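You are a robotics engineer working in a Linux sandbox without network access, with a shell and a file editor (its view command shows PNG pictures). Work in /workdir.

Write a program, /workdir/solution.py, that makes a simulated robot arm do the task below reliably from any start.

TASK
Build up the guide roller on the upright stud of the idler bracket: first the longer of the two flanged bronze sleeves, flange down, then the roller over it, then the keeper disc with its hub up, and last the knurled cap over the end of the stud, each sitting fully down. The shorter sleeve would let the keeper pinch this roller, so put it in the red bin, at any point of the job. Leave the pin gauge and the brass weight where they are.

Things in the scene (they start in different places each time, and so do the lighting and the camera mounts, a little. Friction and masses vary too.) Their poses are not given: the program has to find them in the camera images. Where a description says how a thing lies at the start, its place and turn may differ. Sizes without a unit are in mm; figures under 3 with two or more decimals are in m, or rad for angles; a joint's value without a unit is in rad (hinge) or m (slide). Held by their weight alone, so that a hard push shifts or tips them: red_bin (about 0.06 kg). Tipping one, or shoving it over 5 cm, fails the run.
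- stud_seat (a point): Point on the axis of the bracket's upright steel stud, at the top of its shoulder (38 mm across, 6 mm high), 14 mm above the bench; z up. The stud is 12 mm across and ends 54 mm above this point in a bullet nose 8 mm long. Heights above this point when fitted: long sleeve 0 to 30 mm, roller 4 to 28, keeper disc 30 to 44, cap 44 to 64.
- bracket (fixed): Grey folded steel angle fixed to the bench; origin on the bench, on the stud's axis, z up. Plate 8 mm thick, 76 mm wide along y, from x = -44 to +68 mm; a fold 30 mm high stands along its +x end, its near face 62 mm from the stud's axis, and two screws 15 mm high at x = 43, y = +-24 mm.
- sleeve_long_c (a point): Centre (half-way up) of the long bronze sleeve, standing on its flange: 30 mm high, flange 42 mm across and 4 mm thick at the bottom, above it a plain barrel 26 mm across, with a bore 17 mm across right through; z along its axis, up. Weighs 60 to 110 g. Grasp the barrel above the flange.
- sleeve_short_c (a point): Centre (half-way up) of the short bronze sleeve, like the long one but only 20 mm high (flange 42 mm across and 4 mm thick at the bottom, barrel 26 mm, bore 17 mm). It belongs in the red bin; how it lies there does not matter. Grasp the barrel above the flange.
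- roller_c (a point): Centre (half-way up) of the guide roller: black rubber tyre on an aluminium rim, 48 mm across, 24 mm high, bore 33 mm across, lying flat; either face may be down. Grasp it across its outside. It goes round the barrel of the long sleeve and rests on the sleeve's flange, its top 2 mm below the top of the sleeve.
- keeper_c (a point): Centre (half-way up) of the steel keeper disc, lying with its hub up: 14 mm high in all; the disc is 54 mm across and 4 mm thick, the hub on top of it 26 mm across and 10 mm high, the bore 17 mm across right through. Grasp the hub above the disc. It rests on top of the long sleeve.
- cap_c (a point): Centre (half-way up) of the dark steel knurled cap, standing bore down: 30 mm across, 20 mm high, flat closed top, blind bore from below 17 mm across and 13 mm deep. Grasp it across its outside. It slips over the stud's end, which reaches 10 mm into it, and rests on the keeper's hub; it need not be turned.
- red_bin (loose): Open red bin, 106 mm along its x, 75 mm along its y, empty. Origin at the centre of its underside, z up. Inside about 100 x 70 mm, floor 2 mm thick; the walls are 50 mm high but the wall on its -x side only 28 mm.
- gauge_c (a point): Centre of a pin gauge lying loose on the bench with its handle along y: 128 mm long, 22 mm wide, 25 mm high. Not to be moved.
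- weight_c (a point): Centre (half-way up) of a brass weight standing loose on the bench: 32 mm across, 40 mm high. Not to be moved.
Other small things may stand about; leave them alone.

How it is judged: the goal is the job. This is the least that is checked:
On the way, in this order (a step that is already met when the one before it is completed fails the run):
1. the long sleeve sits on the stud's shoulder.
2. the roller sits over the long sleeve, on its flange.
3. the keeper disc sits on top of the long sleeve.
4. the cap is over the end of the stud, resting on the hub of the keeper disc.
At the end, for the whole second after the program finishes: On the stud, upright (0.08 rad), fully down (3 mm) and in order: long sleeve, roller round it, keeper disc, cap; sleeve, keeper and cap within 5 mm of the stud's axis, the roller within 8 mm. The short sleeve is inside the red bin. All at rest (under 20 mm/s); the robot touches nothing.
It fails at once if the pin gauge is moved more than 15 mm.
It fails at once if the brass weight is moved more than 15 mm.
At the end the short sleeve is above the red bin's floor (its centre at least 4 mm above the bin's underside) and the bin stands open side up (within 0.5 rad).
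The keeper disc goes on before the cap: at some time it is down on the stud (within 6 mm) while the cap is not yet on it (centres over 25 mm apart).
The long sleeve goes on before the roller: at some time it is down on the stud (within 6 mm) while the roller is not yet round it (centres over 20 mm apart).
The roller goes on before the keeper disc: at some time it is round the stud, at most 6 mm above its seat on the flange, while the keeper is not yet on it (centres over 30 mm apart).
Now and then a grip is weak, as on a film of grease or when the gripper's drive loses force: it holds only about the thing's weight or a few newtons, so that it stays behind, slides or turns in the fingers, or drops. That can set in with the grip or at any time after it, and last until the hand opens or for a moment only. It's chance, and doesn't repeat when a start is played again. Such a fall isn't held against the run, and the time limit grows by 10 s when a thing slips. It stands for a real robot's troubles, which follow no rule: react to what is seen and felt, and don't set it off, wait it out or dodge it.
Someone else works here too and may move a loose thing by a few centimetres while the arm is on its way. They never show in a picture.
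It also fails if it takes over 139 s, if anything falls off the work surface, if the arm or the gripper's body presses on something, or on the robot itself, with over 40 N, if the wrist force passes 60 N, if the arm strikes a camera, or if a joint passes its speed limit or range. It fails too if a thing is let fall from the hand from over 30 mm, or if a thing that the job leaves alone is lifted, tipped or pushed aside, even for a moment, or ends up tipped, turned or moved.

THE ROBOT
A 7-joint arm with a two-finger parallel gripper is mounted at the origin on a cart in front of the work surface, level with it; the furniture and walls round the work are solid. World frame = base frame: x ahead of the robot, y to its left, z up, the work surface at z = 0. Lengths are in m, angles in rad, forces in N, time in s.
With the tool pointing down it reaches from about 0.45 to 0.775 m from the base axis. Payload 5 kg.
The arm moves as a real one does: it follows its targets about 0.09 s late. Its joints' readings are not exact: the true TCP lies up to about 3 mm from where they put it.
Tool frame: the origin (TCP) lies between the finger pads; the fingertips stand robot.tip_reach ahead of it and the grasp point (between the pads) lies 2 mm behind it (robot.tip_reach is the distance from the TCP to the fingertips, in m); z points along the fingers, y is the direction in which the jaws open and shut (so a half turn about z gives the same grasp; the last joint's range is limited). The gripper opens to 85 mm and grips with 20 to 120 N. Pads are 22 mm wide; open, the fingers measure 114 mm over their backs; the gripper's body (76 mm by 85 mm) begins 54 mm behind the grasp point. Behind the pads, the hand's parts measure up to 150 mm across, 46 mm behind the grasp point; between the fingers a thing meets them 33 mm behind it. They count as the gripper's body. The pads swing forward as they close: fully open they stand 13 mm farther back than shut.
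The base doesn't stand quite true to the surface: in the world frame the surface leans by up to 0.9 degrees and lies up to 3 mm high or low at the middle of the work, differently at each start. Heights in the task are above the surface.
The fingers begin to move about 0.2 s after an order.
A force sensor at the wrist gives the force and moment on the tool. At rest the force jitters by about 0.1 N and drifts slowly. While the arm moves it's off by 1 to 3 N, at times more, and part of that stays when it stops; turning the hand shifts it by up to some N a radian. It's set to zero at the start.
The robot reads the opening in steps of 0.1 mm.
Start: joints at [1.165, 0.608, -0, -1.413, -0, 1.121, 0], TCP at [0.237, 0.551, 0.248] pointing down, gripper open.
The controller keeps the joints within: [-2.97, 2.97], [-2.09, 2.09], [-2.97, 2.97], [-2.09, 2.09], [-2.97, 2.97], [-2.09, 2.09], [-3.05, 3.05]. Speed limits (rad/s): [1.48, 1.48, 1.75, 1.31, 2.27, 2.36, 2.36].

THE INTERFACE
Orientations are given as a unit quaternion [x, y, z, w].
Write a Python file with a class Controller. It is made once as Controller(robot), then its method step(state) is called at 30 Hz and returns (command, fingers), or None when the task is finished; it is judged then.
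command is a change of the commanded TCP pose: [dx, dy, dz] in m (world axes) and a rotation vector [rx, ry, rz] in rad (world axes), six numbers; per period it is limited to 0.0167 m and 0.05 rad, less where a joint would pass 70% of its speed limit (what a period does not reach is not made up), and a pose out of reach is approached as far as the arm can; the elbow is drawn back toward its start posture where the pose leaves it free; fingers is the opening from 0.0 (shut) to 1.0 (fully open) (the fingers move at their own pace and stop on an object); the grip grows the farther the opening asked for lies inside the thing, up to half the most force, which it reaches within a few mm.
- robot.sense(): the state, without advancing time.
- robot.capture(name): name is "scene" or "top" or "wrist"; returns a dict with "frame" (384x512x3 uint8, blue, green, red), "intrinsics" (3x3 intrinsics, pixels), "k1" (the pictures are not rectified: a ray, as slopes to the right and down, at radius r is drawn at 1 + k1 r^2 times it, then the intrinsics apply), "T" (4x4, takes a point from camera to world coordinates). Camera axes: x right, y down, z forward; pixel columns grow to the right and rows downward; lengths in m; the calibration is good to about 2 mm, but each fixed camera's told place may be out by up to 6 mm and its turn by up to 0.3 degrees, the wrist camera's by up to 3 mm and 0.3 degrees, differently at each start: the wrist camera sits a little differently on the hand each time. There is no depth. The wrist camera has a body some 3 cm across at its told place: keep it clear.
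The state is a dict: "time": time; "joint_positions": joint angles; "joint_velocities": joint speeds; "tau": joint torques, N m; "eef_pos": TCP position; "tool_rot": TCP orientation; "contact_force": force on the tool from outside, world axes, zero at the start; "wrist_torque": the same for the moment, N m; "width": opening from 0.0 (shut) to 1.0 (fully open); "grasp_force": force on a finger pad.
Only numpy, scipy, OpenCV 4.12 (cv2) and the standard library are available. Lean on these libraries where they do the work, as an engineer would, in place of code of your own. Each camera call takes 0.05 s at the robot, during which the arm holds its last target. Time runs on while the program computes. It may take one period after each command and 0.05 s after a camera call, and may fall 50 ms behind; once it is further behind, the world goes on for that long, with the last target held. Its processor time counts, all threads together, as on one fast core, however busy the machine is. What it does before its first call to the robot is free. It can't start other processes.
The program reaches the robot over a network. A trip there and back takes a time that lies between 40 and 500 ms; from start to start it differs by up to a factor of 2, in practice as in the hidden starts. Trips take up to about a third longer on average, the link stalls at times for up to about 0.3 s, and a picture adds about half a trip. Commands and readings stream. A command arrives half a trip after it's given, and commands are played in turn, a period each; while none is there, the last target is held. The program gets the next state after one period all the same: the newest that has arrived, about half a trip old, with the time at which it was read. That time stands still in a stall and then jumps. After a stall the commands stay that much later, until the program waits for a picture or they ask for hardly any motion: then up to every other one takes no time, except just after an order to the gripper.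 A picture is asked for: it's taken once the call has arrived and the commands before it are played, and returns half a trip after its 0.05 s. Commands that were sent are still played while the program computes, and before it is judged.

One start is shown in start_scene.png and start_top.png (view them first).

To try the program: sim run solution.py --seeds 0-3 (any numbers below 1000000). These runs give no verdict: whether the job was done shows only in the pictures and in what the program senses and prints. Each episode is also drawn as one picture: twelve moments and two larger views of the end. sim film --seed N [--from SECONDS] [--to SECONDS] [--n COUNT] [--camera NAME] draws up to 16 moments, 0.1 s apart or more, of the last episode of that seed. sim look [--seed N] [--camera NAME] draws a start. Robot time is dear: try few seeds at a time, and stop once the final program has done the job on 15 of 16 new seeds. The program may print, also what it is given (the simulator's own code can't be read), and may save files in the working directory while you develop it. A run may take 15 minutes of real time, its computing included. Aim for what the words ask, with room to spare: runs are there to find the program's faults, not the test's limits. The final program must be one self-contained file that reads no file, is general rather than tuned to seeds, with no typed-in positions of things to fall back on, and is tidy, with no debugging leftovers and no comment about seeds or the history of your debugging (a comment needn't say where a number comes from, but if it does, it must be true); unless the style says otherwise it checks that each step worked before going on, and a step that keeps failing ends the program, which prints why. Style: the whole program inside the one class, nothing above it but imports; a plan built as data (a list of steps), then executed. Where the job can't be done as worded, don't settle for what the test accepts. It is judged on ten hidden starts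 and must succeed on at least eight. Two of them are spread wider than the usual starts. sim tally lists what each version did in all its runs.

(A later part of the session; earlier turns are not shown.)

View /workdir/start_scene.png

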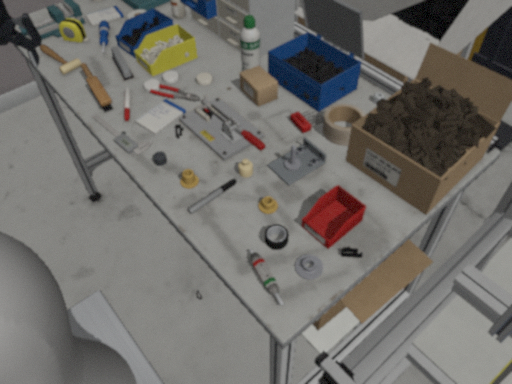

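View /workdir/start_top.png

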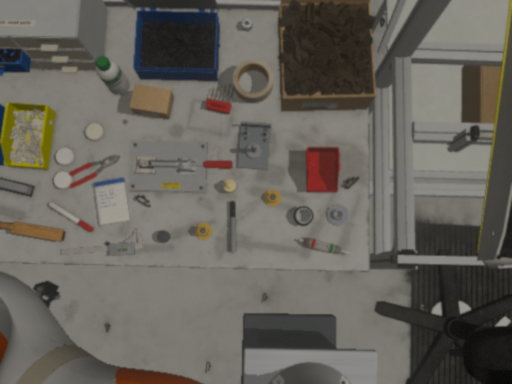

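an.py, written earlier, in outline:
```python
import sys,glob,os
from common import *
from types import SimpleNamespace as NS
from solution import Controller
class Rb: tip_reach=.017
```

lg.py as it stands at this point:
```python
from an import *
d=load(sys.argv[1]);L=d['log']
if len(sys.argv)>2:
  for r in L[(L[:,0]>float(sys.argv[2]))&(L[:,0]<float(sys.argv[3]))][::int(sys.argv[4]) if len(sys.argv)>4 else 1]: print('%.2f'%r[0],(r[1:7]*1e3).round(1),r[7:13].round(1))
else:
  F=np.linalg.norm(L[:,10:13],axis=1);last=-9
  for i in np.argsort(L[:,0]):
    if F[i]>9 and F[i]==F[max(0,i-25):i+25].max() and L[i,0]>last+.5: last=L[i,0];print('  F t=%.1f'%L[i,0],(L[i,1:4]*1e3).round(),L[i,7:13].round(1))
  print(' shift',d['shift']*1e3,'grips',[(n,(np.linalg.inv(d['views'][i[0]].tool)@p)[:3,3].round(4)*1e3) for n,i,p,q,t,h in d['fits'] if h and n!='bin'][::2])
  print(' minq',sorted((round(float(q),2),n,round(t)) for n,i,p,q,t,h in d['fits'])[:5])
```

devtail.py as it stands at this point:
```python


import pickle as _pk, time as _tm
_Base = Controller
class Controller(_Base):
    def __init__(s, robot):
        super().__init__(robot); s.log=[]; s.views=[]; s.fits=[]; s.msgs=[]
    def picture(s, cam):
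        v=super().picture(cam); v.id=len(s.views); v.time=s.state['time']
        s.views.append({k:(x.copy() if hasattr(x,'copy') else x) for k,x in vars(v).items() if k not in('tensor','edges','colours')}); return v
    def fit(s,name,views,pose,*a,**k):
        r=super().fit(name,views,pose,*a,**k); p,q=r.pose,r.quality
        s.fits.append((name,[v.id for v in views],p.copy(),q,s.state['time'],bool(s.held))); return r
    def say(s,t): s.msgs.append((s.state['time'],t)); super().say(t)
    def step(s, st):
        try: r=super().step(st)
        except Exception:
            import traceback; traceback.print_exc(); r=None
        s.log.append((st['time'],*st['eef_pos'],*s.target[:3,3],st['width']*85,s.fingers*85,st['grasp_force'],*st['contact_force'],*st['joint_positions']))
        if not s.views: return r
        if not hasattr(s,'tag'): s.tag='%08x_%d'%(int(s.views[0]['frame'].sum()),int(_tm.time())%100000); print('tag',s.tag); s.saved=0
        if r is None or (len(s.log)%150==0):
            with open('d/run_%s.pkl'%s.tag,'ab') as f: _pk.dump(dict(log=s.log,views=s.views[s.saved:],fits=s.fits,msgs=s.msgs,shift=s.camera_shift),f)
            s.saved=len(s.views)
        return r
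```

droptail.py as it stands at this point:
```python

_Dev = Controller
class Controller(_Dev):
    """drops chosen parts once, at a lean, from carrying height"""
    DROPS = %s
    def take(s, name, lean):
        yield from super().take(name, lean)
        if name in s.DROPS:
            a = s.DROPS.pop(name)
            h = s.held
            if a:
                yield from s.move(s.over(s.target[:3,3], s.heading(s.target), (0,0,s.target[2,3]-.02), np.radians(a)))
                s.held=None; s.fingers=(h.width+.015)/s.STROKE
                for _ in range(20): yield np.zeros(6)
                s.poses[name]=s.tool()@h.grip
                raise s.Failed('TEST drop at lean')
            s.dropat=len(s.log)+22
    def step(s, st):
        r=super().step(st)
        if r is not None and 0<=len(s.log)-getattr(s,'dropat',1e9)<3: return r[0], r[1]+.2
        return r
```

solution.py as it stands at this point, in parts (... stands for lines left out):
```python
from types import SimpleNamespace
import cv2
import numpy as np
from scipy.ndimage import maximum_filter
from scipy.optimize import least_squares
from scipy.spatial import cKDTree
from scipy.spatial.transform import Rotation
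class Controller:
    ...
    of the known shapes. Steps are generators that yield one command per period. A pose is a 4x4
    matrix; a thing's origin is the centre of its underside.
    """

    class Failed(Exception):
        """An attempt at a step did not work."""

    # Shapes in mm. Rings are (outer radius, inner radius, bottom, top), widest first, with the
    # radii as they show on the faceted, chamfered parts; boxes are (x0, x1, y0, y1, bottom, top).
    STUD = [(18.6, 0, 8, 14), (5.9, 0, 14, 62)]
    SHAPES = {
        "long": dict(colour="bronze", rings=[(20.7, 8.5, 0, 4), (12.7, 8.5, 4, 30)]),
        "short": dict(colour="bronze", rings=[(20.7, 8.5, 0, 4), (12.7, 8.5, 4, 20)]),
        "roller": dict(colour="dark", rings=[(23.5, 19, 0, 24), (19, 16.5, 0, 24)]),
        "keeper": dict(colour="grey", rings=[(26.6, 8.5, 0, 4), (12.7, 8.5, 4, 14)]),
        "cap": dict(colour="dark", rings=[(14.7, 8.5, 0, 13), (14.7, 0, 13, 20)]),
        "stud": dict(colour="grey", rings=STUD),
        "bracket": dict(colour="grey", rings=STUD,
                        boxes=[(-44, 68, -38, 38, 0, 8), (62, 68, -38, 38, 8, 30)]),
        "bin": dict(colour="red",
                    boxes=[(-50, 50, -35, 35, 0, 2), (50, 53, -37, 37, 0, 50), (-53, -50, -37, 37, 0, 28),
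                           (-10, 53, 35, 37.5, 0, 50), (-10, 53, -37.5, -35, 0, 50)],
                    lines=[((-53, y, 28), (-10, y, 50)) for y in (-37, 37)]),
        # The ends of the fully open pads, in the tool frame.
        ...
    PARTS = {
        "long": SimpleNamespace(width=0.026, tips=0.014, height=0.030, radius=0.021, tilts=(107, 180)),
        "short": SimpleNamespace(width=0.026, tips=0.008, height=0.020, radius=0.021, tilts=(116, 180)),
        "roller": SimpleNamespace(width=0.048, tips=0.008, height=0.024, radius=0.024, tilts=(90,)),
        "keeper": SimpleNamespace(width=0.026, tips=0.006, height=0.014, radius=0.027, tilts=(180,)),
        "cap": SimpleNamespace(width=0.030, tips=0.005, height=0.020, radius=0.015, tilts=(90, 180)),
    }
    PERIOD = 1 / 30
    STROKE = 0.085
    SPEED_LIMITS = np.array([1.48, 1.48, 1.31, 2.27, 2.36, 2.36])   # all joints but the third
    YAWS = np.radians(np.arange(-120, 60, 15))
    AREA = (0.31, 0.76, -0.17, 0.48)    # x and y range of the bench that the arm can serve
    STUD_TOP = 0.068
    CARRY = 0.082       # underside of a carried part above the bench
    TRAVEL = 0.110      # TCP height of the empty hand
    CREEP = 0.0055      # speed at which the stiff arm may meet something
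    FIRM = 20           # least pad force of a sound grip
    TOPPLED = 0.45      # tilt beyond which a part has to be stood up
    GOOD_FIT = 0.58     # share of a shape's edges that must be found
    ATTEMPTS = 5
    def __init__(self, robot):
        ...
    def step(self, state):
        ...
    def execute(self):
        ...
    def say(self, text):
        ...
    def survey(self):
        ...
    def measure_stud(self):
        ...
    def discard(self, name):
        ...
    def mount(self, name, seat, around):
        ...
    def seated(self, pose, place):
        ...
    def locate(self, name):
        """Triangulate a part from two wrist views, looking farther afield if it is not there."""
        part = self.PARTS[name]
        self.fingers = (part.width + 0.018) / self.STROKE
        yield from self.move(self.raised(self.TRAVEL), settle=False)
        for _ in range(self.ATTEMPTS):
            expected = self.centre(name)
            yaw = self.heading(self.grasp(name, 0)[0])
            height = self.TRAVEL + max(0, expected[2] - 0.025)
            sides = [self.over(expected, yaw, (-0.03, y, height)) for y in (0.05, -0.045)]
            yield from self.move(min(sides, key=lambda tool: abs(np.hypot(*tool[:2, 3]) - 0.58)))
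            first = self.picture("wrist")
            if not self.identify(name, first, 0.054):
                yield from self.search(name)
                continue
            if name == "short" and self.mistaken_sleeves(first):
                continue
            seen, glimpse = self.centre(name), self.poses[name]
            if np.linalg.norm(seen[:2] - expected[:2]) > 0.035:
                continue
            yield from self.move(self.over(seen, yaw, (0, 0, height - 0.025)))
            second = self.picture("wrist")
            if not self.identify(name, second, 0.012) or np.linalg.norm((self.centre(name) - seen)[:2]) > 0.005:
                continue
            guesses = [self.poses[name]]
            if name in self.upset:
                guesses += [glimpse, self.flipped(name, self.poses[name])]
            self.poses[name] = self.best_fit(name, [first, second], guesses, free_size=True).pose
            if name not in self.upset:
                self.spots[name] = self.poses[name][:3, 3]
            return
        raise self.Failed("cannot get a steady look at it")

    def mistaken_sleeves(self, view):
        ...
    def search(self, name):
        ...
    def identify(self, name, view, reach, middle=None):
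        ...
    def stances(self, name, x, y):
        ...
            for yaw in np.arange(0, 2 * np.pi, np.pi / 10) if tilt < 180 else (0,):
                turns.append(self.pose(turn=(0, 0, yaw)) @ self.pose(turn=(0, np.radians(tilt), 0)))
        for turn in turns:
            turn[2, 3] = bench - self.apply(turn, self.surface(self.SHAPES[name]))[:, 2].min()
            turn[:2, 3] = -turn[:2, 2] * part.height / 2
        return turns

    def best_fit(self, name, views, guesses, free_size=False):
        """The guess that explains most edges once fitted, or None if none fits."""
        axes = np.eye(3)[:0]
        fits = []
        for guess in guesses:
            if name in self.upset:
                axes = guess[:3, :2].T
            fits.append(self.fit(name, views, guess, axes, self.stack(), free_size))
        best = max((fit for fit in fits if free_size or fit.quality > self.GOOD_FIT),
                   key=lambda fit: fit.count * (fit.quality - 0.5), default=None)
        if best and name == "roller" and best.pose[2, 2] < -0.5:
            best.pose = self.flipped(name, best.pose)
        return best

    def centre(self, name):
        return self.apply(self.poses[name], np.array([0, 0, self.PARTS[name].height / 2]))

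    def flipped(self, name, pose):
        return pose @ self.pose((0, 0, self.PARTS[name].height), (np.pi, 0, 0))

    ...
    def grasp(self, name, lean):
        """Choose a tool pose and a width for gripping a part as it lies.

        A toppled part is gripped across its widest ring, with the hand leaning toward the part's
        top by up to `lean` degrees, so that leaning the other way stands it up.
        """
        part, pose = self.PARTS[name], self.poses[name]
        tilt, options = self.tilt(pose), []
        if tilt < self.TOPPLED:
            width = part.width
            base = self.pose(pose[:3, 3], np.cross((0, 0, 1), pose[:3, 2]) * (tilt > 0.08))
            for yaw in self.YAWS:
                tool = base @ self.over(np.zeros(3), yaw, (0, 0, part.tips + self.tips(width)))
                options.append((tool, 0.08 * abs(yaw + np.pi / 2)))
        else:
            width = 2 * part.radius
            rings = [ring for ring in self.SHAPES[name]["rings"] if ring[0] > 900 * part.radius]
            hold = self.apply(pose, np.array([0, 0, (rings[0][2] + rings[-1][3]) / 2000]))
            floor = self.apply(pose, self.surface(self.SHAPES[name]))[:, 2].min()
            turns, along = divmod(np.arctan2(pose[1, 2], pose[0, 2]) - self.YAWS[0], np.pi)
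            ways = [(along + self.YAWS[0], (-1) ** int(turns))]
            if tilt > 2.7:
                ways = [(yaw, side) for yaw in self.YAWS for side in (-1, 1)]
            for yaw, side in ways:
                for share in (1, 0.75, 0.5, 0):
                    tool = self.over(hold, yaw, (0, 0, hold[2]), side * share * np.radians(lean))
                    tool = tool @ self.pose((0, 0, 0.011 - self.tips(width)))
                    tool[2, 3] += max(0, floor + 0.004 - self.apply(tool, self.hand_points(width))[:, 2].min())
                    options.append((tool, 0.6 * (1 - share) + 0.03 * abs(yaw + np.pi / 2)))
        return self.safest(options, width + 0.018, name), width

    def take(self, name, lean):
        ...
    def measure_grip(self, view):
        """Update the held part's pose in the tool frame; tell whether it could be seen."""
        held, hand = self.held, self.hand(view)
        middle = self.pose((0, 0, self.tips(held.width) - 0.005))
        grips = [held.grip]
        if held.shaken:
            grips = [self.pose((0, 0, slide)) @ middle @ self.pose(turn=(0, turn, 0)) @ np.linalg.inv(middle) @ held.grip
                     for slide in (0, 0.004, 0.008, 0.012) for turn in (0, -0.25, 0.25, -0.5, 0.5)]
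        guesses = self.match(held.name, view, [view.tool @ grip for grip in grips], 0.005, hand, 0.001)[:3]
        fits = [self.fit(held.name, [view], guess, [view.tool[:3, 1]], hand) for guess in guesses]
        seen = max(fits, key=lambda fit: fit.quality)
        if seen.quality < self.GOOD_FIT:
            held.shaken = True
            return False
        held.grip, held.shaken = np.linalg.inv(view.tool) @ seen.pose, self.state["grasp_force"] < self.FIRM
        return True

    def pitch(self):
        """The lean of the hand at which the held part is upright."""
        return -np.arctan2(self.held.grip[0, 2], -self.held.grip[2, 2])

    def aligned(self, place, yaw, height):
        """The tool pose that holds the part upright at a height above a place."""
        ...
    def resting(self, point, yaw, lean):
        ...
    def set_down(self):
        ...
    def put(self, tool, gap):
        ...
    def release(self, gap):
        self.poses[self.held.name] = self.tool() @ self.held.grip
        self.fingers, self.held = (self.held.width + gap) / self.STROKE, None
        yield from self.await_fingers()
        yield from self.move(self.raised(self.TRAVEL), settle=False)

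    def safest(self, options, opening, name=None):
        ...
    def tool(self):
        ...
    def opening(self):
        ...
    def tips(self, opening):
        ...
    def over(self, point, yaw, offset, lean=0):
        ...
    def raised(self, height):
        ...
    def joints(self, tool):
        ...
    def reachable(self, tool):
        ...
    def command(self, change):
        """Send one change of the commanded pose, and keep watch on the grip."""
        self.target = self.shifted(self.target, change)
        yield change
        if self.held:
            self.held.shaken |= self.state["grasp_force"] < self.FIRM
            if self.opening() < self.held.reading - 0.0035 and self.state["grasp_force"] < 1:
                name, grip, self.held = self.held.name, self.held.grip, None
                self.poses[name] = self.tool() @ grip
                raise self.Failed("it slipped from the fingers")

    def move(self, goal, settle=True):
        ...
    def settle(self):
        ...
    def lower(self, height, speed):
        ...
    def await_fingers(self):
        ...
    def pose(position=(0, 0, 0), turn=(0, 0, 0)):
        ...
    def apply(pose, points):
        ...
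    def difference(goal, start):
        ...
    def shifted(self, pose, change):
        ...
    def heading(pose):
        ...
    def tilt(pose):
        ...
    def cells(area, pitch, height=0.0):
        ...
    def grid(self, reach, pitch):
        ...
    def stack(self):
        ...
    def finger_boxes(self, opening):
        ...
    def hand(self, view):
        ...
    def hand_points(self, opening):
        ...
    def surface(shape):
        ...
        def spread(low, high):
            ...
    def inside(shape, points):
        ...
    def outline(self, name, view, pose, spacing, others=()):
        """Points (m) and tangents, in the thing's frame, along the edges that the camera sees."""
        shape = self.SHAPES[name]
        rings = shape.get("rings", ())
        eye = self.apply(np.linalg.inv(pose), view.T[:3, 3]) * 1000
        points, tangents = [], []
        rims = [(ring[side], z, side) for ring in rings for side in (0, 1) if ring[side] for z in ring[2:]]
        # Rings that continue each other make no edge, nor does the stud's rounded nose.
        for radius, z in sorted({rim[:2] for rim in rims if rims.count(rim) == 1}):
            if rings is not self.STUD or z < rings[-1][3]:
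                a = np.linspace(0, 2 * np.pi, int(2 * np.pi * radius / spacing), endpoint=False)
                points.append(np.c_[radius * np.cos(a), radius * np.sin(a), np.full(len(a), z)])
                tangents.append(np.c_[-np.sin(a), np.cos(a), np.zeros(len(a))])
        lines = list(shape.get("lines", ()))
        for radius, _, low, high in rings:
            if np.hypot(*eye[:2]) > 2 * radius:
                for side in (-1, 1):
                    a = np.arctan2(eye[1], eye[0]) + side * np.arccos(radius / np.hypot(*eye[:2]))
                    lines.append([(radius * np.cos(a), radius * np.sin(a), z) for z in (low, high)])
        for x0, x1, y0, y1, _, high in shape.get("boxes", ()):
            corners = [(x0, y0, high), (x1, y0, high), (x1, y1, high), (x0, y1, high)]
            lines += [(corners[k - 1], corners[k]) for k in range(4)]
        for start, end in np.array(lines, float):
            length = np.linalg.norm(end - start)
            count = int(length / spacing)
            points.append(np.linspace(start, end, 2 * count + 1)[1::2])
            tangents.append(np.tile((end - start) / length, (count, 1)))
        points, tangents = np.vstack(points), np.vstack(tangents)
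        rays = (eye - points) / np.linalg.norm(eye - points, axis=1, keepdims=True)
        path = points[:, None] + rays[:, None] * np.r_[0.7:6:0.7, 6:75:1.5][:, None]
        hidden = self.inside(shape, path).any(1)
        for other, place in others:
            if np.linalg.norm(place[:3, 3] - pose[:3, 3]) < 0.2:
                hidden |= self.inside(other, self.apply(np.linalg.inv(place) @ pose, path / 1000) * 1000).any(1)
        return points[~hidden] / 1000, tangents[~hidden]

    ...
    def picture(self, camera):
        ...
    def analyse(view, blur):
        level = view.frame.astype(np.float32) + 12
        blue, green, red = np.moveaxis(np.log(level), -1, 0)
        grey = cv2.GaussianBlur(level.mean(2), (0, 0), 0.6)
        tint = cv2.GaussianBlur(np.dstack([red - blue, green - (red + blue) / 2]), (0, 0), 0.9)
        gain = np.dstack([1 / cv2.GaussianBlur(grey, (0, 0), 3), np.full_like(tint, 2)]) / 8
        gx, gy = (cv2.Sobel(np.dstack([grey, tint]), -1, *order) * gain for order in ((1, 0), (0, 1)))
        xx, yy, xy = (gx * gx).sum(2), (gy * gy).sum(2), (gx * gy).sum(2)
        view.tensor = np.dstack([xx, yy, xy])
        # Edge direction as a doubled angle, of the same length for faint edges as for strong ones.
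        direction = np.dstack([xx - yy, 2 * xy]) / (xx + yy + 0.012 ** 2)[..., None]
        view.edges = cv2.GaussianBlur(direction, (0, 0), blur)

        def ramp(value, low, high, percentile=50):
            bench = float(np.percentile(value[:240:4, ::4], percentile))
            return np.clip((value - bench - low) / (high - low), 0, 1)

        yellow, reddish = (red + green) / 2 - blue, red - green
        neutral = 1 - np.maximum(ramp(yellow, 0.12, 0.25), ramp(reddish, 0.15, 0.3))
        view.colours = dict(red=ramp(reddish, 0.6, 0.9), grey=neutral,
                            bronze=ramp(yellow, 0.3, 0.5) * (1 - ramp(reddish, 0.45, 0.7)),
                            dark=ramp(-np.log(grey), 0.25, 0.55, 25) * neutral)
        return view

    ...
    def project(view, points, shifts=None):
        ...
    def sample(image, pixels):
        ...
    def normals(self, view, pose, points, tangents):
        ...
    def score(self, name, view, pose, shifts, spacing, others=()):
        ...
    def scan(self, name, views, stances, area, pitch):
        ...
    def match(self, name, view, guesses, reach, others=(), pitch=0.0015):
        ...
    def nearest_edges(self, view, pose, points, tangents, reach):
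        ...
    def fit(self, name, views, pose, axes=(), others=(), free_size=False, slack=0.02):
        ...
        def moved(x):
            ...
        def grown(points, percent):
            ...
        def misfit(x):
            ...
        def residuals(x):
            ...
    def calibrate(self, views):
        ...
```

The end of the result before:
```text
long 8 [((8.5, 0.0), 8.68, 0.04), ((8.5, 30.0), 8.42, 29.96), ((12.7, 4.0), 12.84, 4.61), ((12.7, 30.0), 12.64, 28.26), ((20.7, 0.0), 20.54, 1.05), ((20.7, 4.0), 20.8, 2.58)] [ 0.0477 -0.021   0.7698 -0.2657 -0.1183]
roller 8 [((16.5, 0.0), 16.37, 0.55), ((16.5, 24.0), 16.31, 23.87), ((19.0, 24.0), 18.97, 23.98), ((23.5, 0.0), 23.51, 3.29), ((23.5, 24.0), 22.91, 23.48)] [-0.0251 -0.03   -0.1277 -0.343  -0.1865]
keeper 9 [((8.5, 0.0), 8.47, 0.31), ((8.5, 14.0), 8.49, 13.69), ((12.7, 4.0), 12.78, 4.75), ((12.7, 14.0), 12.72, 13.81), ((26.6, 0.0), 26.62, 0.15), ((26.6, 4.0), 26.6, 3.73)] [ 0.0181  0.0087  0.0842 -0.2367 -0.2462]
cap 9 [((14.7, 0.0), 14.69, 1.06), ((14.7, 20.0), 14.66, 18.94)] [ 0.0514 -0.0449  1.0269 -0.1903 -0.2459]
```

```bash
cd /workdir; python3 - <<'E'
s=open('solution.py').read()
def rep(a,b):
    global s
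    assert s.count(a)==1,(s.count(a),a); s=s.replace(a,b)
a=s.index('    # Shapes in mm.');b=s.index('        "stud": dict(')
s=s[:a]+'''    # Shapes in mm. Rings are (outer radius, inner radius, bottom, top), widest first, with the
    # radii as they show on the faceted parts; `rounded` gives the radius of the outer edge at a
    # height; boxes are (x0, x1, y0, y1, bottom, top).
    STUD = [(18.6, 0, 8, 14), (5.9, 0, 14, 62)]
    SHAPES = {
        "long": dict(colour="bronze", rings=[(20.7, 8.5, 0, 4), (12.8, 8.5, 4, 30)], rounded={0: 1.2, 30: 2}),
        "short": dict(colour="bronze", rings=[(20.7, 8.5, 0, 4), (12.8, 8.5, 4, 20)], rounded={0: 1.2, 20: 2}),
        "roller": dict(colour="dark", rings=[(23.7, 19, 0, 24), (19, 16.4, 0, 24)], rounded={0: 3.5, 24: 3.5}),
        "keeper": dict(colour="grey", rings=[(26.6, 8.5, 0, 4), (12.75, 8.5, 4, 14)]),
        "cap": dict(colour="dark", rings=[(14.75, 8.5, 0, 13), (14.75, 0, 13, 20)], rounded={0: 1.5, 20: 1.5}),
'''+s[b:]
rep('''        points, tangents = [], []
''','''        points, tangents, insets = [], [], []
''')
rep('''                tangents.append(np.c_[-np.sin(a), np.cos(a), np.zeros(len(a))])
''','''                tangents.append(np.c_[-np.sin(a), np.cos(a), np.zeros(len(a))])
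                outermost = radius == max(rim[0] for rim in rims if rim[1] == z)
                insets += [shape.get("rounded", {}).get(z, 0) * outermost] * len(a)
''')
rep('''        return points[~hidden] / 1000, tangents[~hidden]
''','''        # A rounded edge shows where the line of sight grazes it, a little inside the corner.
        for k in [np.flatnonzero(insets)]:
            graze = np.cross(tangents[k], rays[k])
            slope = np.abs(graze[:, 2]) / np.linalg.norm(graze, axis=1)
            radial = points[k, :2] / np.hypot(*points[k, :2].T)[:, None]
            inward = np.c_[radial * (np.sqrt(1 - slope ** 2) - 1)[:, None], np.sign(points[k, 2] - 1) * (slope - 1)]
            points[k] += inward * np.array(insets)[k, None]
        return points[~hidden] / 1000, tangents[~hidden]
''')
a=s.index('        for k in [np.flatnonzero');b=s.index('        return points[~hidden] / 1000')
s=s[:a]+'        k = np.flatnonzero(insets)\n'+''.join(l[4:]+'\n' for l in s[a:b].splitlines()[1:])+s[b:]
rep('''        axes = np.eye(3)[:0]
        fits = []
        for guess in guesses:
            if name in self.upset:
                axes = guess[:3, :2].T
            fits.append(self.fit(name, views, guess, axes, self.stack(), free_size))
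        best = max((fit for fit in fits if free_size or fit.quality > self.GOOD_FIT),
                   key=lambda fit: fit.count * (fit.quality - 0.5), default=None)
''','''        fits = [self.fit(name, views, guess, guess[:3, :2].T if name in self.upset else (), self.stack(), len(views) > 1)
                for guess in guesses]
        best = max((fit for fit in fits if fit.quality > self.GOOD_FIT and self.stands_out(name, views[-1], fit.pose)),
                   key=lambda fit: fit.count * (fit.quality - 0.5), default=None)
''')
rep("def best_fit(self, name, views, guesses, free_size=False):","def best_fit(self, name, views, guesses):")
rep('''            self.poses[name] = self.best_fit(name, [first, second], guesses, free_size=True).pose
''','''            both = self.best_fit(name, [first, second], guesses)
            if both is None:
                continue
            self.poses[name] = both.pose
''')
rep('''    def centre(self, name):''','''    def stands_out(self, name, view, pose):
        """Whether a dark or bronze part differs from its background along most of its silhouette."""
        colour = self.SHAPES[name]["colour"]
        if colour == "grey":
            return True
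        pixels = self.project(view, self.apply(pose, self.surface(self.SHAPES[name])))
        corners = cv2.convexHull(pixels.astype(np.float32))[:, 0]
        sides = np.roll(corners, -1, 0) - corners
        border = (corners + sides * np.linspace(0.1, 0.9, 5)[:, None, None]).reshape(-1, 2)
        outward = (border - corners.mean(0)) / np.linalg.norm(border - corners.mean(0), axis=1, keepdims=True)
        band = border + outward * np.array([-0.0025, 0.0015])[:, None, None] * view.K[0, 0] / (view.T[2, 3] - pose[2, 3])
        if colour == "dark":
            inner, outer = self.sample(view.grey, band)
            differs = inner < 0.85 * outer
        else:
            inner, outer = self.sample(view.colours[colour], band)
            differs = inner > outer + 0.25
        return np.average(differs, weights=np.tile(np.linalg.norm(sides, axis=1), 5)) > 0.6

    def centre(self, name):''')
rep("        view.tensor = np.dstack([xx, yy, xy])","        view.grey, view.tensor = grey, np.dstack([xx, yy, xy])")
rep('''            seen, glimpse = self.centre(name)''','''            for other in self.PARTS.keys() - self.upset - {name}:
                if np.linalg.norm(self.centre(other) - expected) < 0.11:
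                    self.identify(other, first, 0.04)
            seen, glimpse = self.centre(name)''')
a=s.index('        held, hand = self.held, self.hand(view)');b=s.index('    def pitch(self)')
s=s[:a]+'''        held, hand, jaws = self.held, self.hand(view), [view.tool[:3, 1]]

        def refine(grips, keep):
            guesses = self.match(held.name, view, [view.tool @ grip for grip in grips], 0.005, hand, 0.001)[:keep]
            return max((self.fit(held.name, [view], guess, jaws, hand) for guess in guesses), key=lambda fit: fit.quality)

        seen, expected = refine([held.grip], 1), view.tool @ held.grip
        shift = self.difference(seen.pose, expected)
        if seen.quality > self.GOOD_FIT and abs(shift[2]) < 0.002 and np.linalg.norm(shift[3:]) < 0.07 and not held.shaken:
            # It has not slid, so its height is better known from the pick than from its size.
            seen.pose[2, 3] = expected[2, 3]
            seen = self.fit(held.name, [view], seen.pose, (), hand, free_size=True, slack=0.00005)
        else:
            pivot = self.pose((0, 0, self.tips(held.width) - 0.005))
            slid = refine([self.pose((0, 0, slide)) @ pivot @ self.pose(turn=(0, turn, 0)) @ np.linalg.inv(pivot) @ held.grip
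                           for slide in (0, 0.004, 0.008, 0.012) for turn in (0, -0.25, 0.25, -0.5, 0.5)], 3)
            seen = slid if slid.quality > seen.quality + 0.02 else seen
            held.shaken = True
        if seen.quality > self.GOOD_FIT:
            held.grip = np.linalg.inv(view.tool) @ seen.pose
        return seen.quality > self.GOOD_FIT

'''+s[b:]
rep('''            if self.opening() < self.held.reading - 0.0035 and self.state["grasp_force"] < 1:
                name, grip, self.held = self.held.name, self.held.grip, None
                self.poses[name] = self.tool() @ grip
''','''            if self.state["grasp_force"] > 0.5:
                self.poses[self.held.name] = self.tool() @ self.held.grip
            elif self.opening() < self.held.reading - 0.0035:
                self.held = None
''')
rep('''        self.poses[self.held.name] = self.tool() @ self.held.grip
        self.fingers, self.held''','''        self.fingers, self.held''')
rep("options.append((tool, 0.08 * abs(yaw + np.pi / 2)))","options.append((tool, 0.04 * abs(yaw + np.pi / 2) + 0.08 * abs(yaw - self.heading(self.target))))")
open('solution.py','w').write(s)
E
sed -i "s/('tensor','edges','colours')/('tensor','edges','colours','grey')/" devtail.py
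cat > t9.py <<'E'
from an import *
rows={n:[] for n in C.PARTS};pl={n:[] for n in list(C.PARTS)+['stud']}
for f in sorted(glob.glob('d/run_*'),key=os.path.getmtime)[1:]:
    d=load(f[6:-4]);L=d['log'];C.poses={'stud':[p for n,i,p,*_ in d['fits'] if n=='stud'][-1]};P={'stud':C.poses['stud'][:3,3]}
    for n in rows:
        F=[x for x in d['fits'] if x[0]==n and len(x[1])==2 and x[2][2,2]==1]
        if not F: continue
        _,ids,p,q,t,_=F[0];vs=[C.analyse(d['views'][i],1.5) for i in ids+[ids[1]+1]]
        r=C.fit(n,vs[:2],p,free_size=True);P[n]=r.pose[:3,3];one=C.fit(n,vs[1:2],p)
        assert C.stands_out(n,vs[0],r.pose) and C.stands_out(n,vs[1],r.pose)
        if not [x for x in d['fits'] if x[0]==n and x[5] and x[1][0]==ids[1]+1]: continue
        v=vs[2];w=(L[:,0]>t)&(L[:,0]<v.time);e=C.pose((0,0,v.tool[2,3]-L[w,6].min()))@r.pose
        h=C.fit(n,[v],e,[v.tool[:3,1]],C.hand(v));h2=C.fit(n,[v],e,(),C.hand(v),True,.00005)
        rows[n].append([r.quality,(one.pose-r.pose)[2,3]*1e3,h.quality,*(v.tool[:3,:3].T@(h.pose-e)[:3,3]*1e3),np.degrees(C.tilt(h.pose)),v.tool[:3,0]@(h2.pose-e)[:3,3]*1e3])
    A=np.array([[*p[:2],1] for p in P.values()]);z=np.array([p[2] for p in P.values()])
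    for n,e in zip(P,z-A@np.linalg.lstsq(A,z)[0]): pl[n].append(e*1e3)
for n,r in rows.items(): print(n,np.mean(r,0).round(2),np.std(r,0).round(2),np.min(r,0)[[0,2]])
print({n:round(float(np.mean(e)),2) for n,e in pl.items()})
d=load('03867018')
for n,i,p,q,t,h in d['fits']:
    if q>.5 and not h and 33<t<116 and n in C.PARTS:
        v=C.analyse(d['views'][i[-1]],1.5);r=C.fit(n,[v],p,p[:3,:2].T)
        if C.tilt(p)>.1: print(n,i,(p[:3,3]*1e3).round(),'tilt %.0f q %.2f %.2f'%(np.degrees(C.tilt(p)),q,r.quality),C.stands_out(n,v,r.pose))
E
python3 t9.py
```

```text
long [ 0.93 -0.15  0.86 -0.48 -0.16  0.34  0.44 -0.16] [0.02 0.46 0.02 0.27 0.15 0.54 0.19 0.2 ] [0.8892 0.841 ]
short [ 0.92 -0.08  0.85 -0.51 -0.19  0.39  0.71 -0.17] [0.02 0.49 0.02 0.17 0.06 0.36 0.42 0.1 ] [0.8837 0.8222]
roller [ 0.9  -0.69  0.86 -0.9  -0.09  1.52  0.49 -0.02] [0.01 0.41 0.02 0.2  0.05 0.34 0.28 0.15] [0.8873 0.8348]
keeper [ 0.89 -0.08  0.87 -0.45 -0.18  0.54  0.27 -0.19] [0.02 0.91 0.04 0.2  0.07 0.41 0.24 0.14] [0.8405 0.7986]
cap [ 0.96  0.58  0.95 -0.37 -0.15  0.43  0.36 -0.22] [0.02 0.34 0.01 0.14 0.05 0.28 0.34 0.21] [0.9236 0.9346]
{'long': -0.07, 'short': 0.12, 'roller': 0.15, 'keeper': 0.03, 'cap': -0.15, 'stud': -0.09}
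long [16] [521.  80.   8.] tilt 169 q 0.88 0.88 True
long [17] [520.  81.   7.] tilt 172 q 0.69 0.68 True
roller [25] [575. 176.  45.] tilt 92 q 0.61 0.63 False
roller [25] [599. 174.  44.] tilt 88 q 0.60 0.63 False
roller [25] [638. 117.  50.] tilt 87 q 0.82 0.82 False
roller [25] [646. 142.  31.] tilt 93 q 0.81 0.80 False
roller [28] [533.  95.  17.] tilt 91 q 0.72 0.86 True
roller [28] [556.  88.  16.] tilt 90 q 0.68 0.85 True
roller [28] [613. 173. -31.] tilt 11 q 0.68 0.44 False
roller [28] [614. 171. -25.] tilt 13 q 0.56 0.43 False
roller [29] [556.  86.  22.] tilt 89 q 0.75 0.83 True
roller [29] [533.  94.  23.] tilt 91 q 0.74 0.84 True
roller [30] [532.  95.  21.] tilt 90 q 0.62 0.65 True
roller [30] [555.  88.  21.] tilt 90 q 0.62 0.75 True
roller [29, 30] [557.  88.  26.] tilt 88 q 0.62 0.75 True
roller [29, 30] [557.  88.  26.] tilt 88 q 0.61 0.75 True
roller [29, 30] [534.  95.  26.] tilt 92 q 0.63 0.71 True
roller [31, 32] [443.  42.  28.] tilt 179 q 0.89 0.92 True
keeper [39] [530. 249.  16.] tilt 171 q 0.89 0.89 True
keeper [39] [530. 250.  12.] tilt 9 q 0.80 0.79 True
keeper [40] [530. 249.  16.] tilt 166 q 0.95 0.95 True
keeper [40] [530. 250.  13.] tilt 16 q 0.96 0.96 True
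keeper [39, 40] [530. 249.  14.] tilt 17 q 0.91 0.96 True
keeper [39, 40] [530. 249.  14.] tilt 16 q 0.87 0.93 True
keeper [39, 40] [530. 248.  18.] tilt 167 q 0.89 0.95 True
```

```bash
cd /workdir; sed -i 's/rounded={0: 3.5, 24: 3.5}/rounded={0: 4, 24: 4}/; s/abs(shift\[2\]) < 0.002 /abs(shift[2]) < 0.0025 /' solution.py
sed -i 's/s.heading(s.target), (0,0,s.target\[2,3\]-.02)/-np.pi\/2, (0,0,s.target[2,3]-.015)/' droptail.py
cat > mk.sh <<'E'
cd /workdir; cat solution.py devtail.py > dev.py; (cat dev.py; sed "s/%s/$1/" droptail.py) > devd.py
E
sh mk.sh "dict(long=80,cap=80)"; sim run devd.py --seeds 11; sh mk.sh "dict(short=80,keeper=88)"; sim run devd.py --seeds 12
```

```text
seed 11: stopped at 139.01 s: out of time (139.01 s, 2.99 s of it while the program computed)
  peaks (forces smoothed over 0.04 s; joint_speed as a share of its limit): {'wrist_N': 26.57, 'joint_speed': 0.64}
  printed:
       0.0 s  survey: done
    tag 035f53a0_17333
       6.0 s  measure_stud: done
      24.4 s  discard short: done
      35.6 s  mount long: TEST drop at lean
      49.4 s  standing the long up
      69.0 s  standing the long up
      93.8 s  mount long: done
     117.9 s  mount roller: done
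     130.3 s  mount keeper: done
seed 11 drawn, picture: /workdir/pics/film_30_11.png
1 run
seed 12: ran (106.82 s, 2.52 s of it while the program computed)
  peaks (forces smoothed over 0.04 s; joint_speed as a share of its limit): {'wrist_N': 20.36, 'joint_speed': 0.64}
  printed:
       0.0 s  survey: done
    tag 03670e24_17516
       6.3 s  measure_stud: done
      15.8 s  discard short: TEST drop at lean
      33.5 s  discard short: done
      46.3 s  mount long: done
      63.0 s  mount roller: done
      72.8 s  mount keeper: TEST drop at lean
      87.6 s  mount keeper: done
     105.2 s  mount cap: done
seed 12 drawn, picture: /workdir/pics/film_31_12.png
1 run
```

```bash
cd /workdir; cat > tl.py <<'E'
from an import *
d=load(sys.argv[1]);L=d['log']
for v in d['views'][2:]:
    F=[x for x in d['fits'] if x[1][-1]==v.id];b=max(F,key=lambda x:x[3]) if F else None
    print('%2d t=%.1f'%(v.id,v.time),(v.tool[:3,3]*1e3).round(),'yaw %.0f'%np.degrees(C.heading(v.tool)),b and '%s %s tilt %.0f q %.2f %s'%(b[0],(b[2][:3,3]*1e3).round(),np.degrees(C.tilt(b[2])),b[3],'held'*b[5]))
E
python3 tl.py 035f53a0; python3 lg.py 035f53a0;  python3 tl.py 03670e24 | sed -n '5,12p;20,30p'; sim film --seed 11 --from 46 --to 78 --n 16
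```

```text
 2 t=4.0 [575. 187. 125.] yaw -99 None
 3 t=6.0 [620. 150. 100.] yaw -99 pads [-2.  2.  2.] tilt 0 q 0.93 
 4 t=9.1 [461. -11. 110.] yaw 30 cap [478. -31.   1.] tilt 0 q 0.96 
 5 t=10.0 [460.  43.  85.] yaw 30 short [460.  43.  -3.] tilt 0 q 0.93 
 6 t=13.9 [460.  43. 107.] yaw 30 short [461.  43.  85.] tilt 1 q 0.83 held
 7 t=17.1 [623.  71. 170.] yaw -90 short [623.  70. 148.] tilt 1 q 0.82 held
 8 t=24.4 [628.  37. 130.] yaw -91 None
 9 t=26.7 [530. 139. 110.] yaw -120 long [478. 137.  -1.] tilt 0 q 0.92 
10 t=28.2 [478. 137.  85.] yaw -120 long [479. 138.  -1.] tilt 0 q 0.93 
11 t=31.2 [479. 137. 113.] yaw -120 long [479. 137.  82.] tilt 1 q 0.85 held
12 t=39.2 [524. 183. 180.] yaw -90 long [475. 104.  30.] tilt 179 q 0.98 
13 t=42.3 [472. 157. 110.] yaw -30 long [475. 104.  30.] tilt 179 q 0.96 
14 t=44.3 [475. 103.  85.] yaw -30 long [475. 104.  31.] tilt 179 q 0.96 
15 t=58.4 [534. 144. 110.] yaw -119 long [461. 116.  19.] tilt 107 q 0.89 
16 t=59.5 [469. 128.  85.] yaw -119 long [462. 116.  19.] tilt 107 q 0.93 
17 t=79.5 [529. 151. 114.] yaw -105 long [486. 157.  -1.] tilt 0 q 0.92 
18 t=80.6 [486. 157.  89.] yaw -105 long [486. 157.  -1.] tilt 0 q 0.95 
19 t=85.7 [486. 157. 113.] yaw -90 long [487. 157.  82.] tilt 0 q 0.87 held
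20 t=87.2 [628. 150. 113.] yaw -99 long [628. 151.  82.] tilt 0 q 0.86 held
21 t=92.0 [628. 150.  47.] yaw -99 long [628. 151.  16.] tilt 0 q 0.72 held
22 t=93.8 [628. 151. 115.] yaw -99 long [628. 151.  15.] tilt 0 q 0.89 
23 t=97.4 [455. 302. 110.] yaw 45 roller [442. 358.  -3.] tilt 0 q 0.92 
24 t=99.3 [442. 358.  85.] yaw 45 roller [442. 358.  -4.] tilt 0 q 0.91 
25 t=104.0 [442. 358. 105.] yaw 45 roller [442. 358.  82.] tilt 0 q 0.86 held
26 t=107.7 [628. 151. 105.] yaw -99 roller [628. 150.  83.] tilt 0 q 0.84 held
27 t=117.9 [628. 151. 116.] yaw -99 roller [627. 150.  19.] tilt 0 q 0.91 
28 t=119.6 [456. 292. 110.] yaw -90 keeper [411. 265.  -3.] tilt 0 q 0.88 
29 t=120.5 [411. 265.  85.] yaw -90 keeper [411. 265.  -3.] tilt 0 q 0.89 
30 t=123.3 [412. 264. 105.] yaw -90 keeper [412. 265.  81.] tilt 0 q 0.87 held
31 t=125.0 [628. 151. 105.] yaw -99 keeper [628. 151.  82.] tilt 0 q 0.78 held
32 t=130.3 [628. 151. 125.] yaw -99 keeper [628. 151.  44.] tilt 0 q 0.90 
33 t=134.1 [477. -89. 110.] yaw 30 cap [477. -32.   0.] tilt 0 q 0.99 
  F t=11.7 [460.  43.  21.] [23.9 16.  51.5 -4.4 -0.4 21.5]
  F t=30.1 [479. 137.  30.] [23.6 16.  41.7 -3.7 -0.4 17.2]
  F t=48.3 [474. 105.  33.] [38.1 32.  56.9 -8.4  3.2 26.4]
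  F t=66.9 [465. 120.  24.] [38.1 32.  60.1  0.1  2.6 10. ]
  F t=84.6 [486. 157.  31.] [23.4 16.  58.  -3.2 -0.3 15.2]
  F t=91.9 [628. 150.  46.] [23.3 16.  59.9 -2.2  0.5 10.1]
  F t=101.8 [442. 358.  19.] [45.9 38.  34.7 -4.4 -2.9 26. ]
  F t=119.0 [489. 265. 111.] [44.  44.   0.  -6.7  6.6 -0.2]
  F t=122.2 [412. 265.  22.] [22.5 16.  53.7 -3.1 -1.1 19.8]
 shift [ 2.3682 -2.1224 -2.0015] grips [('short', array([ 0.9, -0.3, 22.3])), ('short', array([ 1. , -0.2, 22.3])), ('long', array([-0.5, -0.3, 31.1])), ('long', array([-0.8, -0.3, 31.7])), ('long', array([-0.8, -0.3, 31.6])), ('long', array([-0.6, -0.3, 31.3])), ('roller', array([ 0.5, -0.3, 21.7])), ('roller', array([ 0.4, -0.2, 21.7])), ('keeper', array([-0.7, -0.1, 23.9])), ('keeper', array([-0.8, -0.2, 24. ]))]
 minq [(0.19, 'long', 44), (0.23, 'long', 60), (0.24, 'long', 58), (0.25, 'long', 58), (0.26, 'long', 60)]
 6 t=11.6 [454. 267. 112.] yaw -60 short [454. 267.  88.] tilt 0 q 0.83 held
 7 t=19.7 [499. 311. 180.] yaw -90 cap [461. 356.   1.] tilt 0 q 0.97 
 8 t=21.5 [510. 349. 110.] yaw -90 cap [461. 356.   2.] tilt 0 q 0.94 
 9 t=22.5 [464. 319.  85.] yaw -90 short [464. 320.   2.] tilt 1 q 0.93 
10 t=25.4 [465. 320. 113.] yaw -90 short [465. 320.  88.] tilt 1 q 0.85 held
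11 t=27.8 [662. -31. 170.] yaw -81 short [662. -30. 145.] tilt 1 q 0.87 held
12 t=33.5 [672. -60. 130.] yaw -85 None
13 t=34.8 [576.  65. 110.] yaw -90 long [530.  35.   5.] tilt 0 q 0.94 
21 t=55.5 [656. 129. 110.] yaw -81 roller [656. 129.  88.] tilt 0 q 0.87 held
22 t=63.0 [656. 129. 116.] yaw -81 roller [656. 129.  24.] tilt 0 q 0.91 
23 t=64.6 [489. 134. 110.] yaw -90 keeper [443. 105.   0.] tilt 0 q 0.89 
24 t=65.4 [443. 105.  85.] yaw -90 keeper [443. 105.   1.] tilt 0 q 0.93 
25 t=68.0 [443. 105. 110.] yaw -90 keeper [444. 105.  88.] tilt 0 q 0.92 held
26 t=75.8 [489. 150. 180.] yaw -90 keeper [464. 143.  -2.] tilt 1 q 0.95 
27 t=76.8 [464. 143. 155.] yaw -90 keeper [465. 143.   3.] tilt 1 q 0.94 
28 t=80.5 [465. 143. 111.] yaw -90 keeper [464. 144.  86.] tilt 0 q 0.90 held
29 t=82.5 [656. 129. 110.] yaw -81 keeper [657. 130.  88.] tilt 0 q 0.83 held
30 t=87.6 [657. 130. 125.] yaw -81 keeper [656. 130.  48.] tilt 0 q 0.88 
31 t=90.5 [420. 392. 110.] yaw 15 cap [460. 356.   2.] tilt 0 q 0.99 
picture: /workdir/pics/part_0_11.png
```

View /workdir/pics/part_0_11.png

```bash
cd /workdir; python3 lg.py 035f53a0 48 80 12
```

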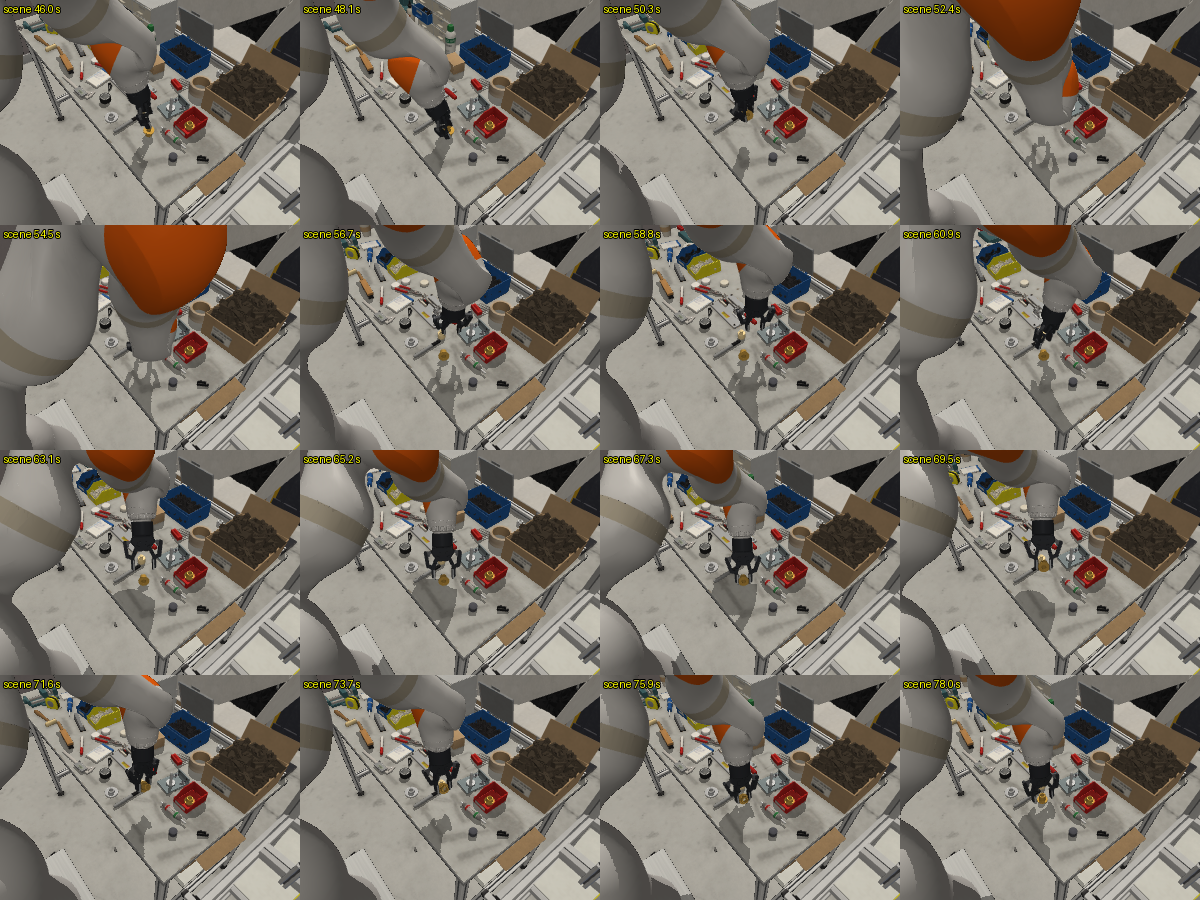

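```text
48.01 [474.1 104.8  32.7 474.1 104.8  32.7] [60.  35.9  0.  -0.6  0.9  0.1]
48.41 [474.2 104.8  33.  474.1 104.8  32.7] [38.1 32.  57.  -8.2  3.2 25.6]
48.81 [473.9 104.7  44.2 474.1 104.8  76.9] [37.9 32.  60.2 -1.   0.5 -2.6]
49.22 [474.2 104.8 109.7 474.1 104.8 114.7] [37.9 32.  60.2 -0.7  0.7  1.2]
49.70 [474.  104.9 114.7 474.1 106.1 114.7] [37.9 32.  60.2 -0.8  0.4 -0.7]
50.09 [474.1 109.6 114.6 474.2 112.8 114.7] [37.9 32.  60.2 -0.   0.6 -0.6]
50.49 [474.2 116.5 114.6 474.4 119.7 114.6] [37.9 32.  60.2  0.5  0.1 -0.6]
50.89 [474.4 123.3 114.5 474.5 126.6 114.6] [37.9 32.  60.2 -0.7  0.5  0. ]
51.30 [474.5 129.4 114.5 474.6 130.  114.6] [37.9 32.  60.2 -0.4  0.  -0.5]
51.69 [474.5 130.  114.6 474.6 130.  108.6] [37.9 32.  60.2 -0.4  0.1 -0.3]
52.10 [474.6 130.   97.  474.6 130.   87. ] [37.9 32.  60.2 -0.3  0.5 -0.5]
52.50 [474.5 130.   75.4 474.6 130.   64.8] [37.9 32.  60.2 -0.2  0.7 -0.8]
52.90 [474.5 130.   52.7 474.6 130.   42.2] [37.9 32.  60.2 -0.1  0.2  0.1]
53.30 [474.5 130.   39.6 474.6 130.   38.9] [37.9 32.  60.2 -0.   0.2 -0.4]
53.58 [474.5 130.   38.4 474.6 130.   37.4] [37.9 32.  60.2 -0.3  0.4 -0.2]
54.09 [474.5 130.   37.4 474.6 130.   36.6] [37.9 32.  60.2 -0.3  0.6 -0.1]
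54.49 [474.5 130.   36.6 474.6 130.   36.6] [37.9 60.  60.2 -0.1  0.6 -0.4]
54.90 [474.6 130.   36.6 474.6 130.   37. ] [60.  60.   0.  -0.1  0.7  0.1]
55.30 [474.4 130.   56.4 474.6 130.   91.3] [60.  60.   0.   0.1  1.2 -1. ]
55.69 [474.7 130.  109.2 475.1 130.1 110. ] [60.  44.   0.   0.   0.1  1. ]
56.09 [481.2 131.5 109.8 491.5 134.1 110. ] [44.  44.   0.   0.2  0.1  0.6]
56.49 [501.4 136.6 110.  511.8 139.  110. ] [44.  44.   0.   0.   0.5  0.4]
56.90 [522.2 141.5 110.  531.1 143.6 110. ] [44.  44.   0.  -0.1  0.2  0.3]
57.30 [533.7 144.3 110.  533.8 144.3 110. ] [44.  44.   0.   0.3  0.9  0. ]
57.69 [533.8 144.3 110.  533.8 144.3 110. ] [44.  44.   0.  -0.   1.   0.3]
58.10 [533.8 144.3 110.  533.8 144.3 110. ] [44.  44.   0.  -0.2  1.   0.2]
58.84 [533.8 144.3 110.  529.6 143.2 108.4] [44.  44.   0.   0.2  1.   0.2]
59.24 [492.  133.9  93.7 469.9 128.4  85.2] [44.  44.   0.  -1.3  1.7  0.4]
59.96 [469.4 128.2  85.  469.3 128.2  85.1] [44.  60.   0.   0.1  0.9  0.2]
60.36 [469.  127.9  85.8 468.7 127.2  86.9] [60.  60.   0.   0.3  0.6 -0.1]
60.75 [468.4 126.5  88.  468.  125.9  89.2] [60.  60.   0.   0.7  1.1 -0.2]
61.15 [467.6 125.3  90.3 467.3 124.7  91.5] [60.  60.   0.   0.2 -0.2  0.6]
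61.56 [466.9 124.   92.7 466.5 123.4  93.7] [60.  60.   0.   0.5  0.9 -0. ]
61.94 [466.2 122.8  94.8 465.8 122.2  96. ] [60.  60.   0.   0.6  0.4  0.3]
62.36 [465.4 121.5  97.2 465.1 120.9  98.3] [60.  60.   0.  -0.   1.1  0.1]
62.75 [464.6 120.3  99.4 464.5 120.  100. ] [60.  60.   0.   0.1  1.3 -0.2]
63.16 [464.5 119.9 100.  464.5 119.9 100. ] [60.  60.   0.   0.3  0.4  0.1]
63.56 [464.5 119.9 100.  464.5 119.9 100. ] [60.  60.   0.   0.2  0.5  0. ]
63.95 [464.5 119.9 100.  464.5 119.9  87.6] [60.  60.   0.   0.   0.5  0.1]
64.36 [464.6 120.   76.7 464.5 119.9  63.3] [60.  60.   0.   0.6  0.5 -0.3]
64.75 [464.6 120.   61.9 464.5 119.9  52.9] [60.  60.   0.   0.1  0.7  1.2]
65.15 [464.6 120.   50.4 464.5 119.9  41.4] [60.  60.   0.   0.2  0.8  0.6]
65.54 [464.5 120.   39.4 464.5 119.9  30.4] [60.  60.   0.   0.3 -0.3  0.9]
65.95 [464.5 119.9  28.5 464.5 119.9  23.3] [60.  60.   0.   0.1  0.5 -0.1]
66.36 [464.5 119.9  23.3 464.5 119.9  23.3] [60.  38.5  0.  -0.   0.6  0.4]
66.76 [464.5 119.9  23.3 464.5 119.9  23.3] [41.3 32.  10.7  0.1  0.8  3.4]
67.14 [464.6 120.   23.6 464.5 119.9  32.7] [38.  32.  59.1  0.7  2.7  9. ]
67.55 [464.3 119.9  41.2 464.5 119.9 100.5] [37.9 32.  60.1  0.2  0.1 -1.6]
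67.96 [464.7 120.  104.2 464.5 119.9 106.1] [37.9 32.  60.1  1.1  0.7  1. ]
68.35 [464.5 119.9 106.1 464.5 119.9 106.1] [37.9 32.  60.1  0.4  0.7 -0.3]
68.75 [464.5 120.  106.1 464.5 119.9 106.1] [37.9 32.  60.1  0.4  0.8 -0.4]
69.15 [464.5 120.  106.1 464.8 120.5 106. ] [37.9 32.  60.1  0.4  0.8 -0.3]
69.55 [465.1 121.  106.  467.4 124.4 105.6] [37.9 32.  60.1  0.3  0.5 -0.6]
69.96 [467.8 125.1 105.5 470.  128.6 105.2] [37.9 32.  60.1  0.2 -0.7 -1. ]
70.36 [470.5 129.2 105.1 472.7 132.7 104.8] [37.9 32.  60.1 -0.3  0.4 -0.9]
70.76 [473.1 133.3 104.7 475.3 136.9 104.3] [37.9 32.  60.1  0.2 -0.3 -0.8]
71.16 [475.8 137.5 104.3 478.  141.  103.9] [37.9 32.  60.1 -0.2  1.  -0.9]
71.56 [478.4 141.6 103.8 480.4 144.8 103.5] [37.9 32.  60.1  0.4  0.8 -0.1]
71.95 [480.5 145.1 103.5 480.7 145.1 103.5] [37.9 32.  60.1 -0.3  1.5 -0.7]
72.35 [480.6 145.1 103.5 480.7 145.1 103.5] [37.9 32.  60.1 -0.   1.  -0.6]
72.76 [480.7 145.1 103.5 480.7 145.1 103.5] [37.9 32.  60.1 -0.   0.8 -0.6]
73.16 [480.7 145.1 103.5 480.7 145.1  93.5] [37.9 32.  60.1 -0.   0.8 -0.5]
73.56 [480.6 145.1  92.8 480.7 145.1  82. ] [37.9 32.  60.1 -0.3  0.9 -1. ]
73.94 [480.6 145.1  81.7 480.7 145.1  70.9] [37.9 32.  60.1  0.3  1.   0.2]
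74.36 [480.7 145.1  69.1 480.7 145.1  58.3] [37.9 32.  60.1 -0.   0.7 -0.2]
74.76 [480.7 145.1  56.  480.7 145.1  45.2] [37.9 32.  60.1  0.1  1.3 -0.8]
75.16 [480.7 145.1  43.  480.7 145.1  32.2] [37.9 32.  60.1 -0.3  1.2 -0.5]
75.56 [480.7 145.1  30.4 480.7 145.1  28.5] [37.9 32.  60.1 -0.1  0.9 -0.7]
75.96 [480.7 145.1  28.4 480.7 145.1  27.4] [37.9 32.  60.1  0.1  1.  -0.5]
76.36 [480.7 145.1  27.1 480.7 145.1  26.2] [37.9 32.  60.1 -0.1  0.8 -0.3]
76.75 [480.7 145.1  25.9 480.7 145.1  25.5] [37.9 32.  60.1  0.2  1.  -0.5]
77.16 [480.7 145.1  25.5 480.7 145.1  25.5] [37.9 60.  60.1 -0.1  1.  -0.4]
77.56 [480.7 145.1  25.5 480.7 145.1  25.5] [60.  60.   0.   0.   1.   0.2]
77.96 [480.6 145.1  26.8 480.7 145.1  74.2] [60.  60.   0.   0.2  0.9 -1.4]
78.36 [480.8 145.2  86.  480.7 145.1 110. ] [60.  44.   0.  -0.1  0.5  0.8]
78.76 [481.7 145.4 110.1 519.3 150.2 113.6] [60.  44.   0.  -0.7  1.2 -0.6]
79.16 [524.5 150.6 114.1 528.9 151.5 114.5] [44.  44.   0.   0.3 -0.7  1.4]
```

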